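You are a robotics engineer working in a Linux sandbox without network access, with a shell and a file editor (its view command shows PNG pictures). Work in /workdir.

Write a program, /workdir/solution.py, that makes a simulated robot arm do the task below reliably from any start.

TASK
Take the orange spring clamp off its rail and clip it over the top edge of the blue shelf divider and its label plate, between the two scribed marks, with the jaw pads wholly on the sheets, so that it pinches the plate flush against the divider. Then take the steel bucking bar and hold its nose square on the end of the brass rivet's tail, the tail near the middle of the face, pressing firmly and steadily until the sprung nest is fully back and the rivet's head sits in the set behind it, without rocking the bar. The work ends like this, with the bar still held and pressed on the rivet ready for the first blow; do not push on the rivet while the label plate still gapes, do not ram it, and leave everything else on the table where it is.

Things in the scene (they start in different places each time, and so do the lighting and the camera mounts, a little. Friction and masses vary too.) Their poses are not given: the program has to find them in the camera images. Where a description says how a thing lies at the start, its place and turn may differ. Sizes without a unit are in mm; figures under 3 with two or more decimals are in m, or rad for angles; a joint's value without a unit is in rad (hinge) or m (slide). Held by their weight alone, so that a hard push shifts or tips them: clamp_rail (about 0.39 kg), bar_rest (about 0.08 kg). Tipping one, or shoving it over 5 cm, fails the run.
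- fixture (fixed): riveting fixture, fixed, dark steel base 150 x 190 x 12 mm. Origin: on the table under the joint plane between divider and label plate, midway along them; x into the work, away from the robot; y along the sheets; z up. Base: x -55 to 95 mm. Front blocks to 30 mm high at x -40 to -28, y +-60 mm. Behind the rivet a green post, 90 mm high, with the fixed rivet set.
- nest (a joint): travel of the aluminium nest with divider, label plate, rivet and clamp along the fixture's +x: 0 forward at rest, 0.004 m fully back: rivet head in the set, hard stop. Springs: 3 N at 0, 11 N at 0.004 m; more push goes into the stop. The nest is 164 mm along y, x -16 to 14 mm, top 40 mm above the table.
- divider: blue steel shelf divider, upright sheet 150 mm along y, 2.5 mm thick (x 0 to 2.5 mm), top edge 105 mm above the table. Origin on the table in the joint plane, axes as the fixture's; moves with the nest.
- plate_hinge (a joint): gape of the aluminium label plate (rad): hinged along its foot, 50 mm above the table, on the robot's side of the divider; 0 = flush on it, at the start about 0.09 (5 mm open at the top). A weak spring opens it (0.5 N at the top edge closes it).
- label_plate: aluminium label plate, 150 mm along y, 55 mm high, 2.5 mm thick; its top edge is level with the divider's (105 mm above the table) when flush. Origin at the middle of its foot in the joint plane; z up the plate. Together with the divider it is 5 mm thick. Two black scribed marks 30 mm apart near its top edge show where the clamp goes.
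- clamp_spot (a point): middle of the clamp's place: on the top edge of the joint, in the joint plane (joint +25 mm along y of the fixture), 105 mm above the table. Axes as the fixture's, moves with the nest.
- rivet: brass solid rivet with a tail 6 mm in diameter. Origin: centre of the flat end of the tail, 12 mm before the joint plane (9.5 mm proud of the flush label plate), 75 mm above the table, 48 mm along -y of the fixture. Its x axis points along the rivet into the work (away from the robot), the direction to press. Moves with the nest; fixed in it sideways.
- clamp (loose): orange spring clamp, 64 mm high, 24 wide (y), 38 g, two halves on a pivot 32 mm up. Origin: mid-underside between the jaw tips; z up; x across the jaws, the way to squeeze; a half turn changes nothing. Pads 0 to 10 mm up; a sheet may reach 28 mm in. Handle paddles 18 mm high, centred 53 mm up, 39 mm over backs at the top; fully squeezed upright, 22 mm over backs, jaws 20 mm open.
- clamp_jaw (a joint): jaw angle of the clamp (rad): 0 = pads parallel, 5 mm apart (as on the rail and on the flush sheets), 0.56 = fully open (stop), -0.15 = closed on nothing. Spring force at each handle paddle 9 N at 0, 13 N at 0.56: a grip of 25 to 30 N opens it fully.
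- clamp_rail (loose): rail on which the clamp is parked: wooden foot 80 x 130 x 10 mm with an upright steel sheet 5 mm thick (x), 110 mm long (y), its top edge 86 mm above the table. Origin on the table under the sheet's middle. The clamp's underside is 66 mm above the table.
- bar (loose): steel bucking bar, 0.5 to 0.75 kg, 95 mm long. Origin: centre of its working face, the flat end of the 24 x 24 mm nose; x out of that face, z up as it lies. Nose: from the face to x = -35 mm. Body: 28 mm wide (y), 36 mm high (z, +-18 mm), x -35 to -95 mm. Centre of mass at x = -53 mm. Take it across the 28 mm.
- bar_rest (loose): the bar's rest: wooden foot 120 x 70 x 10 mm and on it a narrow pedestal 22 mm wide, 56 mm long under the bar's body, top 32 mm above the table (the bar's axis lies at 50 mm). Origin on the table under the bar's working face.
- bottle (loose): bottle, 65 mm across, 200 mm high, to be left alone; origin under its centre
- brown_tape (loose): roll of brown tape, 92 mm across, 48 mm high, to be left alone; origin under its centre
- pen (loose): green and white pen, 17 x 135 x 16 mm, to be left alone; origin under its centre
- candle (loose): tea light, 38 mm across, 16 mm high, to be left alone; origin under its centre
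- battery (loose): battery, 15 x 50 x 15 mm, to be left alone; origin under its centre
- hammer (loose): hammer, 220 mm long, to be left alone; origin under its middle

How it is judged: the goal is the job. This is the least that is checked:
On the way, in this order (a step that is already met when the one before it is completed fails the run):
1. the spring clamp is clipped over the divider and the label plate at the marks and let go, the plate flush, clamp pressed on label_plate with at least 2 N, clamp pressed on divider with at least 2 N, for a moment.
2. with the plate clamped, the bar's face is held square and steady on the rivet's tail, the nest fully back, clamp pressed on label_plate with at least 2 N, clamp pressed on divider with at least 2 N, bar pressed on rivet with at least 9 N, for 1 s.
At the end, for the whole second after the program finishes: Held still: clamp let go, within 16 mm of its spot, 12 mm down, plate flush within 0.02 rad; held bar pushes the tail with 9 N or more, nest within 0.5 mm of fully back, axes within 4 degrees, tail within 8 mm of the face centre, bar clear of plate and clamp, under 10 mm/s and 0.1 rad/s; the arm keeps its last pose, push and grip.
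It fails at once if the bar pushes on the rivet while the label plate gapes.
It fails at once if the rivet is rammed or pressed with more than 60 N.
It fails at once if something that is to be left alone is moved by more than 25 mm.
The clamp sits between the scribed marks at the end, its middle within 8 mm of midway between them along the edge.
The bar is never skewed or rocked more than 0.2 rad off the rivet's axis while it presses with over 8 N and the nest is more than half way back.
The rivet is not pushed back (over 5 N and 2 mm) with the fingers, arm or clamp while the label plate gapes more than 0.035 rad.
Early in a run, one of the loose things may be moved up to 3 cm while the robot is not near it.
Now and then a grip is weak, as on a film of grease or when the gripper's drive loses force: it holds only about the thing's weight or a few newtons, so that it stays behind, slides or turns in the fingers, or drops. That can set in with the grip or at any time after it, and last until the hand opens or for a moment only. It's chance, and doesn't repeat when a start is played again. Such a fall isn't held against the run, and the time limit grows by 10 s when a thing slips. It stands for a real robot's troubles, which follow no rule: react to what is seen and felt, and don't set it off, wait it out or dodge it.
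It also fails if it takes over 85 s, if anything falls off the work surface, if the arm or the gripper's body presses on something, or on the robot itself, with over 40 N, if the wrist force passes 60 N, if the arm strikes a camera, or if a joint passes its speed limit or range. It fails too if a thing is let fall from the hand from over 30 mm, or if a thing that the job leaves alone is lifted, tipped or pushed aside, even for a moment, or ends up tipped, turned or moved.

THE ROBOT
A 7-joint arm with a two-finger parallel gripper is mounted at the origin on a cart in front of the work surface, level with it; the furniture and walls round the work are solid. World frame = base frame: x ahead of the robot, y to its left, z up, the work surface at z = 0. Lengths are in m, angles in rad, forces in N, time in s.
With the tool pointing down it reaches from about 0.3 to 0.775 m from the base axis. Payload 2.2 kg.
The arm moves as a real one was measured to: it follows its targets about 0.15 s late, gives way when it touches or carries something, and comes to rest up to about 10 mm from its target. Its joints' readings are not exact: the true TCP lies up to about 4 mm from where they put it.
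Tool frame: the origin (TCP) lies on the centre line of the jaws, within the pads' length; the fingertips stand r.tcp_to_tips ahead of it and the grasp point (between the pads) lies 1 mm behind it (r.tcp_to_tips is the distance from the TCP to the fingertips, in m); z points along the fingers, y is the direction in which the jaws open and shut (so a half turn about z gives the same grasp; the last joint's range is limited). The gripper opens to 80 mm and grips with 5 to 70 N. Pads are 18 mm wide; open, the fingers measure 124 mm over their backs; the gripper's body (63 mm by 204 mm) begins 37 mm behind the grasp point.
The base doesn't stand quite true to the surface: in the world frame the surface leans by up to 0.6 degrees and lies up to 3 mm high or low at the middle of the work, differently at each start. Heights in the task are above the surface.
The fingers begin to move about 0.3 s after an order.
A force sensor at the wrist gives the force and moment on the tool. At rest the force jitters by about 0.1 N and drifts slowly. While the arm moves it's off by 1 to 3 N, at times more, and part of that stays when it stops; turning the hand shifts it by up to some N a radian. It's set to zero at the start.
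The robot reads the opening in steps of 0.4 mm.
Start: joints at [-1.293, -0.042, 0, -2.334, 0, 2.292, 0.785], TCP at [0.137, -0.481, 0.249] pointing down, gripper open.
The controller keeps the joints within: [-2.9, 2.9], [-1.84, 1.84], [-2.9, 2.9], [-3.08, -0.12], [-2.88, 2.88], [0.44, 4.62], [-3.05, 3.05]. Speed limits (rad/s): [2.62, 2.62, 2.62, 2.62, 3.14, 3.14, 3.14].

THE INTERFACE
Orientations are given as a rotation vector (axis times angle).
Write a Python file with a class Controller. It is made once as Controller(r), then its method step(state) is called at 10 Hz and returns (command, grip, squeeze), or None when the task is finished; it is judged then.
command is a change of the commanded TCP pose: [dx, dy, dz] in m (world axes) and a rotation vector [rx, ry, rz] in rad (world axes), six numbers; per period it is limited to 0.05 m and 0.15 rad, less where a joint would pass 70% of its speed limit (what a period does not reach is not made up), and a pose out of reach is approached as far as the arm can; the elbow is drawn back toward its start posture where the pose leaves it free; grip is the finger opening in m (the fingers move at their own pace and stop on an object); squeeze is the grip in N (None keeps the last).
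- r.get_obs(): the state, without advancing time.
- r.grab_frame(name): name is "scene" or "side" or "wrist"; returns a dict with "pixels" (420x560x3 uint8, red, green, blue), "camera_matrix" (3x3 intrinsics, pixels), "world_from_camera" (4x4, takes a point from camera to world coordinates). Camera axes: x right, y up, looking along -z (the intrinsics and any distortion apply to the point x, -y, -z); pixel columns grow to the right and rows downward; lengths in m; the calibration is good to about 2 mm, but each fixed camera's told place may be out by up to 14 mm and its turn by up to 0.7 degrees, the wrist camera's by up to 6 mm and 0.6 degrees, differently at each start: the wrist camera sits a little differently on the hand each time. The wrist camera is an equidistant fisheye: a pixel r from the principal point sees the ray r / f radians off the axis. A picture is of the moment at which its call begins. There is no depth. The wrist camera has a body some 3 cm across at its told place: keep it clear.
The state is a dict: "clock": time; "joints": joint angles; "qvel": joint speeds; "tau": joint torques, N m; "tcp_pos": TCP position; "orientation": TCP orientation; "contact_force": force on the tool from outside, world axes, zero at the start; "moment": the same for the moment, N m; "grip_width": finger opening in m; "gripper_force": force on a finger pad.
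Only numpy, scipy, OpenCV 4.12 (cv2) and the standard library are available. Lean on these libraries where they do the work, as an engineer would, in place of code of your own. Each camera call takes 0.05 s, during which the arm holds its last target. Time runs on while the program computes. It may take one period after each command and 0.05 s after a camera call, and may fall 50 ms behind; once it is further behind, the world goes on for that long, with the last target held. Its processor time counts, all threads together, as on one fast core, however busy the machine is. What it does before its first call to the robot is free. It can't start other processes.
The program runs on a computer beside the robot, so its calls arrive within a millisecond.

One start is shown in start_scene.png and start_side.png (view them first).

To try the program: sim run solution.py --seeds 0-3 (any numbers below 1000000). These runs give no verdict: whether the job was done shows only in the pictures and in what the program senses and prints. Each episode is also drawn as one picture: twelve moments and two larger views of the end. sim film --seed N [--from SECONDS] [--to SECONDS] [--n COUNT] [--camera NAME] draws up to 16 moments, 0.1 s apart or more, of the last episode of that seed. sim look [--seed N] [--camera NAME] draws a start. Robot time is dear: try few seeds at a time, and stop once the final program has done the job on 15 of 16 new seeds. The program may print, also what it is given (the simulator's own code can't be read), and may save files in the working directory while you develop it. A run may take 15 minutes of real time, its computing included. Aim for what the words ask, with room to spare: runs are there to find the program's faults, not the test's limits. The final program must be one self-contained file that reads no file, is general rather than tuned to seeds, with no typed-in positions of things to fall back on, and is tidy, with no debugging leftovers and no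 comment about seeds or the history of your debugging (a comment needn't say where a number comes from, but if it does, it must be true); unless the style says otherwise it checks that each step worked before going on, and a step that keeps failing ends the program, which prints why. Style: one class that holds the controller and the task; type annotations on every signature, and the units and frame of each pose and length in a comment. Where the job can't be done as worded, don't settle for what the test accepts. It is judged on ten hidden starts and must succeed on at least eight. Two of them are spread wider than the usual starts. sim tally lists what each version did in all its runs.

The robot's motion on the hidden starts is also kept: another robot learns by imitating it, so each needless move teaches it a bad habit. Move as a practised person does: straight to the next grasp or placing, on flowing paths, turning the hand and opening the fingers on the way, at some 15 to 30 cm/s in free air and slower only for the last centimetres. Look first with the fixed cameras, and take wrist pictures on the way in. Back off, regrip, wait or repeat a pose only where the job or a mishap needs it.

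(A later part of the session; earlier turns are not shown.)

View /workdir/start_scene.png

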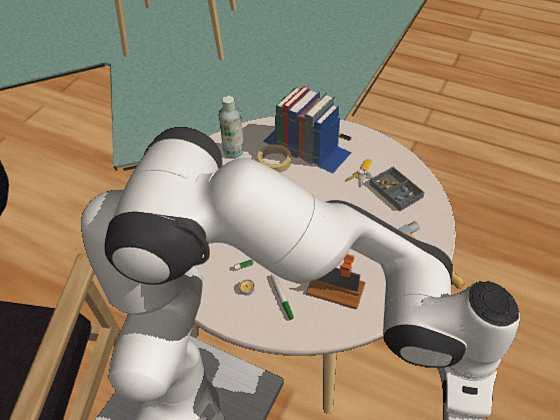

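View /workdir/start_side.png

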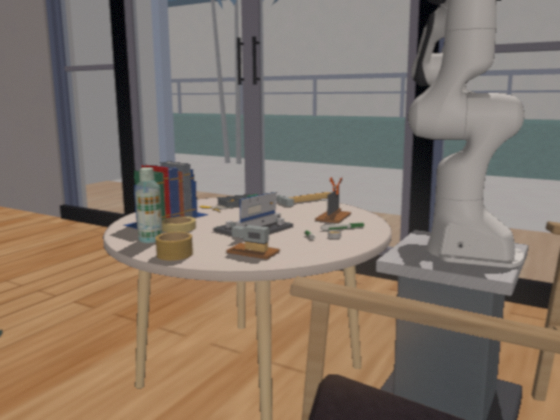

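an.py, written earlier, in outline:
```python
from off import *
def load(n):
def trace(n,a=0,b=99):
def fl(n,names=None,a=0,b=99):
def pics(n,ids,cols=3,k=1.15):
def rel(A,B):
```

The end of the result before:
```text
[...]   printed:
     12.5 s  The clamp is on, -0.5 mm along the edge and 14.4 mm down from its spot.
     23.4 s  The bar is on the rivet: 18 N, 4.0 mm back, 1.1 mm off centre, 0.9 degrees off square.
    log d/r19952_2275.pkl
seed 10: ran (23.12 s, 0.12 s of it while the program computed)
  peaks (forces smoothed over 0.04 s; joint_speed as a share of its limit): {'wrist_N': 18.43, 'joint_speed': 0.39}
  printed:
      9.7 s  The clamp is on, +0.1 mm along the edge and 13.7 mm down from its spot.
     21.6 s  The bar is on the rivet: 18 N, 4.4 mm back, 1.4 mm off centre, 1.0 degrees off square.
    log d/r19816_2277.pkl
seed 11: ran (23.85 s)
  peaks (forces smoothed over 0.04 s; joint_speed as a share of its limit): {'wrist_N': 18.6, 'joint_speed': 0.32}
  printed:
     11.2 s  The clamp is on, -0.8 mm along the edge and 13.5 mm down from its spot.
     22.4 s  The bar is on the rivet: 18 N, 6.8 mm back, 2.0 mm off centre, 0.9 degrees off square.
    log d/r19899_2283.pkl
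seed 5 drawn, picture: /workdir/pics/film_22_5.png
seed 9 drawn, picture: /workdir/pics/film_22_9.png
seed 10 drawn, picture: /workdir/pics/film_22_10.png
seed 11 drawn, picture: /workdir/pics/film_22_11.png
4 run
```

```bash
cd /workdir && export OMP_NUM_THREADS=1; sim tally | tail -2; python -c "
from an import *
I=[]
for n in (2279,2275,2277,2283):
    summ(n);log,fr,fits=load(n)
    a=fr[0][2]['pixels'][150:290,80:420];b=fr[-3][2]['pixels'][150:290,80:420]
    d=np.clip(np.abs(cv2.GaussianBlur(a*1.,(3,3),0)-cv2.GaussianBlur(b*1.,(3,3),0))*5,0,255).astype(np.uint8)
    I.append(np.hstack([b,d])[...,::-1])
    for nm in('rail','rest'):
        P=[(round(fr[i][1]['clock'],1),(f.pose[:2,3]*1e3).round(1).tolist(),round(float(np.arctan2(f.pose[1,0],f.pose[0,0])),3)) for i,k,f,t,h in fits if k==nm and f.share>.6]
        print(nm,P[::max(1,len(P)//5)])
cv2.imwrite('m.png',cv2.resize(np.vstack(I),None,fx=2,fy=2))
trace(2283,17,25); fl(2283,['bar'],15,25)
"
```

View /workdir/m.png

View /workdir/pics/film_22_11.png

```text
version 8, dbg.py: 4 runs, on seeds 5,9-11; peak wrist force 19 N, highest fall 0 mm, largest shift of a thing to be left alone 3 mm
The program as it stands hasn't run.
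== 2279 T 22.2
  t 7.4 held (True, False) w 21.5 err [-0.6 -0.1  7.2] q7 -0.28 ref [ 0.56  0.22  0.13  1.51 -0.01 -0.  ]
  t 12.1 held (False, False) w 55.9 err [-0.8 -0.1  6.4] q7 -0.68 ref [ 0.65  0.02  0.15  1.48 -0.01 -0.01]
  t 16.9 held (False, True) w 27.6 err [-0.1 -0.1  6.1] q7 0.60 ref [ 0.41 -0.11  0.05 -0.18  0.    0.01]
  clamp on fix [ 1.2 25.  91.2  1.1  9.5  4. ] 0.96
   clamp in hand [   0.    -0.6   57.5 1570.1  -10.6    1.8] [   0.1   -0.6   57.6 1570.8  -11.     1.6] 0.87 0.91 0.83 0.84 0.85 0.82 0.82 0.89 0.86 0.86 0.89 0.88
   bar in hand [56.  -0.1 -0.1 -7.1 -8.8 -4.8] [ 55.9  -0.2   0.1 -10.7 -18.6  -7.2] 0.84 0.83 0.78 0.78 0.86 0.89 0.89 0.69 0.69 0.42 0.50 0.33 0.63 0.69 0.78 0.76 0.79 0.73 0.83 0.73 0.83 0.75 0.81
rail [(4.0, [557.3, 204.9], -0.062), (4.2, [557.5, 205.0], -0.063), (4.5, [557.8, 204.7], -0.062), (4.8, [557.8, 204.8], -0.062), (5.0, [557.8, 204.7], -0.062), (5.2, [557.8, 204.7], -0.062), (5.5, [557.8, 204.6], -0.063), (5.8, [557.8, 204.6], -0.063)]
rest [(9.0, [472.7, -120.4], -0.179), (10.0, [472.9, -120.2], -0.178), (12.8, [472.9, -120.1], -0.177), (13.8, [471.7, -121.1], -0.178), (14.8, [470.4, -121.6], -0.179)]
== 2275 T 23.4
  t 7.9 held (True, False) w 21.5 err [-0.5 -0.1  6.8] q7 -0.26 ref [ 0.53  0.22  0.12  1.49 -0.    0.01]
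  t 12.5 held (False, False) w 55.9 err [0.1 0.1 6.5] q7 -0.88 ref [ 0.63  0.02  0.15  1.7   0.   -0.01]
  t 17.7 held (False, True) w 27.6 err [-0.4  0.   6.3] q7 0.65 ref [ 0.51 -0.19  0.06 -0.31  0.01  0.  ]
  clamp on fix [ 1.3 24.5 90.6  2.5  3.1 -0.1] 0.99
   clamp in hand [   0.    -0.7   57.7 1567.9  -10.9    8.6] [   0.2   -0.7   57.4 1569.4  -12.2    7. ] 0.85 0.91 0.75 0.73 0.84 0.81 0.80 0.86 0.84 0.84 0.85 0.87 0.85
   bar in hand [55.4 -0.5 -0.3 -4.7  0.   4.4] [54.7 -0.6 -0.2 -4.3  5.5  6. ] 0.82 0.80 0.81 0.69 0.70 0.80 0.78 0.78 0.73 0.74 0.73 0.69 0.47 0.49 0.54 0.49 0.60 0.62 0.67 0.69 0.71 0.69 0.67 0.72 0.69 0.72 0.69 0.72
rail [(3.7, [530.3, 199.4], -0.069), (4.5, [531.4, 198.5], -0.069), (5.0, [531.1, 197.8], -0.071), (5.5, [531.0, 197.5], -0.072), (6.0, [531.1, 197.2], -0.072)]
rest [(9.5, [459.6, -251.9], -1.874), (13.2, [555.8, -207.4], -0.316), (13.9, [556.0, -206.9], -0.304), (14.9, [557.7, -202.7], -0.303), (15.7, [557.4, -202.2], -0.298)]
== 2277 T 21.6
  t 5.2 held (True, False) w 21.5 err [-0.2  0.8  6.7] q7 2.13 ref [ 0.46 -0.12  0.13 -1.55  0.   -0.01]
  t 9.7 held (False, False) w 55.9 err [-0.9  0.3  6.4] q7 2.42 ref [ 0.64 -0.08  0.15 -1.72  0.   -0.01]
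  t 15.1 held (False, True) w 27.6 err [-0.5  0.2  6.1] q7 1.52 ref [ 0.39  0.22  0.06 -0.12  0.01  0.01]
  clamp on fix [ 1.  25.1 91.3  1.5 23.6 -4. ] 0.98
   clamp in hand [   -0.6     0.1    58.4 -1568.8     3.5     1. ] [   -0.6     0.1    58.6 -1567.5     4.1     0.1] 0.99 0.99 0.94 0.96 0.95 0.94 0.94 0.98 0.97 0.99 0.99
   bar in hand [55.5  0.1  0.4 -3.  -5.3  4.4] [55.4 -0.   0.4 -2.5 -4.9  4.1] 0.95 0.95 0.93 0.86 0.95 0.93 0.95 0.91 0.88 0.88 0.84 0.86 0.87 0.85 0.85 0.82 0.84 0.84 0.84
rail [(0.5, [458.3, -140.0], -0.079), (1.0, [455.2, -139.7], 0.022), (1.5, [456.2, -139.7], 0.02), (2.0, [456.8, -140.2], 0.019), (2.5, [457.1, -140.6], 0.02), (3.0, [457.2, -140.8], 0.02), (3.5, [457.2, -140.9], 0.02)]
rest [(6.6, [442.2, 215.3], -0.106), (7.6, [442.3, 215.3], -0.104), (10.3, [442.0, 215.4], -0.102), (11.6, [442.7, 217.8], -0.105), (12.6, [444.4, 218.4], -0.107), (13.6, [444.6, 218.5], -0.106)]
== 2283 T 22.4
  t 6.3 held (True, False) w 21.5 err [-0.5  0.   6.7] q7 0.42 ref [ 0.51  0.13  0.12  0.73  0.   -0.01]
  t 11.2 held (False, False) w 55.9 err [-0.7  0.2  6.4] q7 -0.49 ref [ 0.65  0.02  0.15  1.37  0.02 -0.04]
  t 16.4 held (False, True) w 27.6 err [-0.3 -0.1  6.2] q7 0.24 ref [ 0.51 -0.23  0.05  0.04 -0.01 -0.01]
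  clamp on fix [  1.2  24.2  91.5   1.2  13.  -16.8] 0.98
   clamp in hand [   0.5   -2.1   58.6 1569.7  -34.3   15.1] [   0.7   -2.2   58.8 1574.3  -35.    22.2] 0.93 0.91 0.89 0.91 0.90 0.89 0.97 0.90 0.89 0.91 0.93 0.94 0.96
   bar in hand [55.6 -0.4 -0.4 -8.6 -8.   1.2] [54.2 -0.3  0.  -9.7 -2.8  1.5] 0.92 0.91 0.83 0.96 0.87 0.96 0.96 0.81 0.92 0.88 0.88 0.77 0.86 0.77 0.88 0.77 0.84 0.77 0.84 0.77 0.84 0.77 0.84
rail [(2.5, [522.6, 147.8], -0.83), (3.0, [522.3, 149.7], -0.825), (3.5, [524.6, 147.7], -0.828), (4.0, [525.8, 145.1], -0.835), (4.5, [525.3, 144.9], -0.838), (5.0, [525.4, 144.8], -0.839)]
rest [(4.0, [568.3, -231.7], 0.014), (5.0, [567.9, -232.1], 0.015), (7.4, [568.2, -233.7], 0.015), (12.2, [564.7, -231.4], 0.012), (13.2, [562.9, -235.8], 0.004), (14.2, [564.8, -233.5], 0.012)]
17.10 f53  cpu   5 [ 515.  -188.8   91. ] ref [ 508.7 -121.2   91.5] -0.1 err [ -5.4 -18.8   3.1  69.8  -8.6 -12.2] F [ 0.2 -1.  -4.9] w27.6 g70
17.20 f54  cpu  48 [ 514.9 -165.5   89.1] ref [509.2 -81.6  89.6] -0.14 err [ -4.8 -21.3   7.6  86.2 -12.6 -11.9] F [-0.8 -3.5 -5.5] w27.6 g70
17.35 f54  cpu   0 [ 515.  -119.9   83.3] ref [509.7 -56.3  88.4] -0.17 err [ -5.7 -30.3  10.5  71.4 -14.   -9.2] F [ 1.2  1.8 -5.4] w27.6 g70
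17.45 f55  cpu  53 [515.  -95.3  81.7] ref [517.2 -28.4  82.5] -0.21 err [ -5.3 -24.8   9.5  78.6 -15.2  -6.1] F [-0.2 -2.1 -5. ] w27.6 g70
17.60 f55  cpu   4 [514.9 -55.7  81.3] ref [526.1 -23.5  76.6] -0.21 err [ -5.2 -26.9   7.5  65.9 -14.4  -8.1] F [ 0.6  3.1 -5.4] w27.6 g70
17.70 f56  cpu  49 [516.5 -37.6  81.4] ref [540.3 -27.7  71. ] -0.21 err [ -5.3 -16.8   4.1  60.6 -12.   -8.5] F [ 1.5 -0.4 -4.7] w27.6 g70
17.85 f56  cpu   4 [518.2 -22.7  79.8] ref [541.5 -28.   70.9] -0.21 err [  1.6  -4.4   2.5  20.  -18.8  -5.9] F [-0.4  2.4 -5.2] w27.6 g70
17.95 f57  cpu  62 [521.8 -25.5  76.1] ref [547.  -29.1  70.7] -0.21 err [  5.4   3.5   1.9  -1.3 -17.6  -2.9] F [-0.6  1.1 -4.7] w27.6 g70
18.10 f57  cpu   5 [529.4 -34.2  69.4] ref [548.1 -29.3  70.7] -0.21 err [  8.3   8.5   4.2  -2.9 -17.6   1.1] F [-0.3 -1.2 -6.4] w27.6 g70
18.20 f58  cpu  43 [533.9 -35.9  67.9] ref [549.9 -29.7  70.7] -0.21 err [  5.4   7.6   2.8  -2.1 -10.    1. ] F [-0.  -0.2 -7.1] w27.6 g70
18.35 f58  cpu   2 [541.1 -34.3  69.9] ref [554.3 -30.6  70.7] -0.21 err [ 4.2  4.1 -0.4 -5.8 -6.6 -2.2] F [ 1.2 -0.1 -5.7] w27.6 g70
18.45 f59  cpu  43 [543.6 -32.8  71.4] ref [559.3 -31.6  70.8] -0.21 err [ 3.4  2.6 -1.7 -8.5 -4.1 -3.1] F [-0.4  0.2 -7.1] w27.6 g70
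18.60 f59  cpu   5 [548.2 -31.8  72.6] ref [561.3 -32.   70.8] -0.21 err [ 1.1  1.9 -2.  -9.6 -2.8 -3.3] F [ 0.   0.6 -5.7] w27.6 g70
18.70 f59  cpu   1 [551.9 -32.   72.5] ref [561.3 -32.   70.8] -0.21 err [  1.1   1.4  -1.5 -10.7  -1.   -2.8] F [ 0.7 -0.  -5.9] w27.6 g70
18.80 f59  cpu   4 [555.7 -32.2  71.8] ref [561.3 -32.   70.8] -0.21 err [  2.    0.5  -0.1 -11.3  -1.6  -2.6] F [ 0.8  0.  -5.9] w27.6 g70
18.90 f59  cpu   4 [557.9 -32.3  70.5] ref [562.8 -32.4  70.8] -0.21 err [  0.1   0.8   1.6 -12.2  -2.6  -2. ] F [ 0.7 -0.1 -5.2] w27.6 g70
19.00 f59  cpu   0 [558.6 -32.3  69.3] ref [564.2 -32.7  70.8] -0.21 err [  0.1   0.7   1.9 -11.8  -2.4  -2.2] F [ 0.3 -0.1 -6.2] w27.6 g70
19.10 f59  cpu   6 [559.5 -32.4  69.3] ref [565.7 -33.   70.9] -0.21 err [ 0.1  0.5  1.1 -9.8 -1.9 -2. ] F [ 0.3  0.2 -6.3] w27.6 g70
19.20 f60  cpu  36 [560.9 -32.4  70.3] ref [567.2 -33.3  70.9] -0.21 err [ 0.   0.1 -0.3 -7.  -0.5 -1.8] F [ 0.2  0.4 -5.3] w27.6 g70
19.35 f60  cpu   0 [563.  -32.5  71.7] ref [568.6 -33.6  70.9] -0.21 err [-0.  -0.2 -1.1 -3.6 -0.5 -1.7] F [ 0.3 -0.  -5.6] w27.6 g70
19.45 f60  cpu   3 [563.9 -32.6  71.7] ref [570.1 -33.9  70.9] -0.21 err [-0.  -0.2 -0.6 -1.8 -0.9 -1. ] F [ 0.   0.2 -5.9] w27.6 g70
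19.55 f60  cpu   5 [565.  -32.6  71.4] ref [571.6 -34.2  70.9] -0.21 err [-0.1 -0.3  0.  -0.9 -0.5 -0.5] F [-0.   0.1 -5.7] w27.6 g70
19.65 f61  cpu  33 [565.9 -32.7  70.8] ref [573.  -34.5  70.9] -0.21 err [-0.1 -0.3  0.8 -0.3 -5.7  0.4] F [-0.3  0.3 -5.6] w27.6 g70
19.80 f61  cpu   2 [566.  -32.7  70.1] ref [574.5 -34.8  71. ] -0.21 err [-0.1 -0.3  1.   0.2 -7.8  1. ] F [-1.7  0.6 -5.8] w27.6 g70
19.90 f61  cpu   2 [566.8 -32.7  70.3] ref [576.  -35.1  71. ] -0.21 err [-0.1 -0.5  0.3  0.  -4.5  0.9] F [-1.9 -0.  -5.5] w27.6 g70
20.00 f61  cpu   3 [567.7 -32.7  70.7] ref [578.9 -35.7  71. ] -0.21 err [-0.1 -0.7  0.2  1.3 -6.4  0.7] F [-3.   0.4 -5.8] w27.6 g70
20.10 f62  cpu  39 [568.1 -32.8  70.6] ref [581.8 -36.3  71. ] -0.21 err [-0.1 -0.6  0.3  1.4 -6.9  1.2] F [-3.8  0.3 -5.7] w27.6 g70
20.25 f62  cpu   4 [569.1 -32.8  70.6] ref [584.8 -36.9  71.1] -0.21 err [-0.2 -0.8  0.4  1.3 -9.5  1.4] F [-5.3  1.1 -4.7] w27.6 g70
20.35 f62  cpu   3 [569.7 -32.9  70.6] ref [587.7 -37.5  71.1] -0.21 err [ -0.2  -0.9   0.4   1.  -11.7   1.9] F [-6.9  1.  -4.5] w27.6 g70
20.45 f62  cpu   4 [570.7 -33.1  70.7] ref [590.7 -38.1  71.1] -0.21 err [ -0.1  -0.7   0.2   2.2 -13.    2. ] F [-8.2  1.4 -4.6] w27.6 g70
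20.55 f63  cpu  52 [571.6 -33.3  70.8] ref [593.6 -38.7  71.2] -0.21 err [ -0.2  -0.8   0.3   1.6 -14.1   2.3] F [-9.9  2.1 -4.1] w27.6 g70
20.70 f63  cpu   2 [571.9 -33.4  70.7] ref [595.8 -39.2  71.2] -0.21 err [ -0.2  -0.8   0.3   1.5 -17.9   2.7] F [-12.8   2.7  -3.4] w27.6 g70
20.80 f63  cpu   4 [572.  -33.4  70.7] ref [597.1 -39.4  71.2] -0.21 err [ -0.2  -0.9   0.2   1.8 -19.4   2.9] F [-14.9   3.7  -2.6] w27.6 g70
20.90 f63  cpu   6 [572.1 -33.4  70.8] ref [597.7 -39.6  71.2] -0.21 err [ -0.2  -0.8   0.1   2.3 -18.2   2.7] F [-16.8   4.   -2.4] w27.6 g70
21.00 f64  cpu  55 [572.1 -33.5  70.8] ref [597.7 -39.6  71.2] -0.21 err [ -0.2  -0.8   0.1   2.3 -18.2   2.7] F [-17.    4.5  -2. ] w27.6 g70
21.15 f64  cpu   0 [572.1 -33.5  70.8] ref [597.7 -39.6  71.2] -0.21 err [ -0.2  -0.8   0.1   2.3 -18.2   2.7] F [-16.7   4.7  -2.2] w27.6 g70
21.25 f64  cpu   0 [572.1 -33.5  70.8] ref [597.7 -39.6  71.2] -0.21 err [ -0.2  -0.8   0.1   2.3 -18.2   2.7] F [-16.9   4.9  -2.4] w27.6 g70
21.35 f64  cpu   1 [572.1 -33.5  70.8] ref [597.7 -39.6  71.2] -0.21 err [ -0.2  -0.8   0.1   2.3 -18.2   2.7] F [-16.9   5.   -2.3] w27.6 g70
21.45 f65  cpu  48 [572.1 -33.5  70.8] ref [597.7 -39.6  71.2] -0.21 err [ -0.2  -0.8   0.1   2.3 -18.2   2.7] F [-17.3   4.8  -2.1] w27.6 g70
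21.60 f65  cpu   0 [572.1 -33.6  70.8] ref [597.7 -39.6  71.2] -0.21 err [ -0.2  -0.8   0.1   2.3 -18.2   2.7] F [-17.2   4.6  -2.3] w27.6 g70
21.70 f65  cpu   0 [572.1 -33.6  70.8] ref [597.7 -39.6  71.2] -0.21 err [ -0.2  -0.8   0.1   2.3 -18.2   2.7] F [-17.4   4.8  -2.4] w27.6 g70
21.80 f65  cpu   1 [572.1 -33.6  70.8] ref [597.7 -39.6  71.2] -0.21 err [ -0.2  -0.8   0.1   2.3 -18.2   2.7] F [-17.1   4.7  -2.3] w27.6 g70
21.90 f66  cpu  54 [572.1 -33.6  70.8] ref [597.7 -39.6  71.2] -0.21 err [ -0.2  -0.8   0.1   2.3 -18.2   2.7] F [-17.2   4.9  -2.4] w27.6 g70
22.05 f66  cpu   0 [572.1 -33.6  70.8] ref [597.7 -39.6  71.2] -0.21 err [ -0.2  -0.8   0.1   2.3 -18.2   2.7] F [-17.3   5.2  -2.6] w27.6 g70
22.15 f66  cpu   0 [572.1 -33.6  70.8] ref [597.7 -39.6  71.2] -0.21 err [ -0.2  -0.8   0.1   2.3 -18.2   2.7] F [-17.1   5.   -2.2] w27.6 g70
22.25 f66  cpu   0 [572.1 -33.6  70.8] ref [597.7 -39.6  71.2] -0.21 err [ -0.2  -0.8   0.1   2.3 -18.2   2.7] F [-17.1   4.9  -2.4] w27.6 g70
22.35 f67  cpu  56 [572.1 -33.6  70.8] ref [597.7 -39.6  71.2] -0.21 err [ -0.2  -0.8   0.1   2.3 -18.2   2.7] F [-17.2   5.2  -2.3] w27.6 g70
f51 16.45 bar     H 49/53/89 0.92 [55.6 -0.4 -0.4] [-0.009 -0.008  0.001]
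f52 16.70 bar     H 48/53/89 0.91 [55.7 -0.4 -0.4] [-0.009 -0.011  0.002]
f53 16.95 bar     H 44/53/89 0.83 [55.7 -0.4 -0.6] [-0.009 -0.009  0.002]
f54 17.20 bar     H 51/53/89 0.96 [55.7 -0.4 -0.6] [-0.009 -0.008  0.   ]
f55 17.45 bar     H 46/53/89 0.87 [55.7 -0.3 -0.7] [-0.009 -0.007 -0.   ]
f56 17.70 bar     H 51/53/89 0.96 [55.7 -0.3 -0.7] [-0.009 -0.007 -0.001]
f57 17.95 bar     H 51/53/89 0.96 [55.7 -0.3 -0.7] [-0.009 -0.007 -0.001]
f58 18.20 bar     H 43/53/89 0.81 [55.7 -0.3 -0.7] [-0.009 -0.007 -0.001]
f59 18.45 bar     H 49/53/89 0.92 [55.7 -0.3 -0.7] [-0.009 -0.007 -0.001]
f60 19.20 bar     H 46/52/88 0.88 [55.7 -0.3 -0.7] [-0.009 -0.007 -0.001]
f61 19.65 bar     H 36/41/77 0.88 [55.7 -0.3 -0.7] [-0.009 -0.007 -0.001]
f62 20.10 bar     H 27/35/71 0.77 [55.7 -0.1 -0.5] [-0.009 -0.007 -0.   ]
f62 20.10 bar     H 32/37/73 0.86 [54.1 -0.2  0.6] [-0.009 -0.012 -0.001]
f63 20.55 bar     H 24/31/67 0.77 [55.6 -0.1 -0.4] [-0.009 -0.007  0.   ]
f63 20.55 bar     H 28/32/68 0.88 [54.3 -0.2  0.4] [-0.009 -0.01   0.   ]
f64 21.00 bar     H 24/31/66 0.77 [55.6 -0.1 -0.3] [-0.009 -0.006  0.001]
f64 21.00 bar     H 26/31/67 0.84 [54.2 -0.2 -0.1] [-0.009  0.001  0.   ]
f65 21.45 bar     H 24/31/66 0.77 [55.6 -0.2 -0.1] [-0.009 -0.006  0.001]
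f65 21.45 bar     H 26/31/67 0.84 [54.2 -0.2 -0.1] [-0.009 -0.001  0.001]
f66 21.90 bar     H 24/31/66 0.77 [55.6 -0.2 -0. ] [-0.01  -0.006  0.002]
f66 21.90 bar     H 26/31/67 0.84 [54.2 -0.3 -0.1] [-0.009 -0.001  0.001]
f67 22.35 bar     H 24/31/66 0.77 [55.6 -0.3  0.1] [-0.01  -0.005  0.002]
f67 22.35 bar     H 26/31/67 0.84 [54.2 -0.3  0. ] [-0.01  -0.003  0.002]
```

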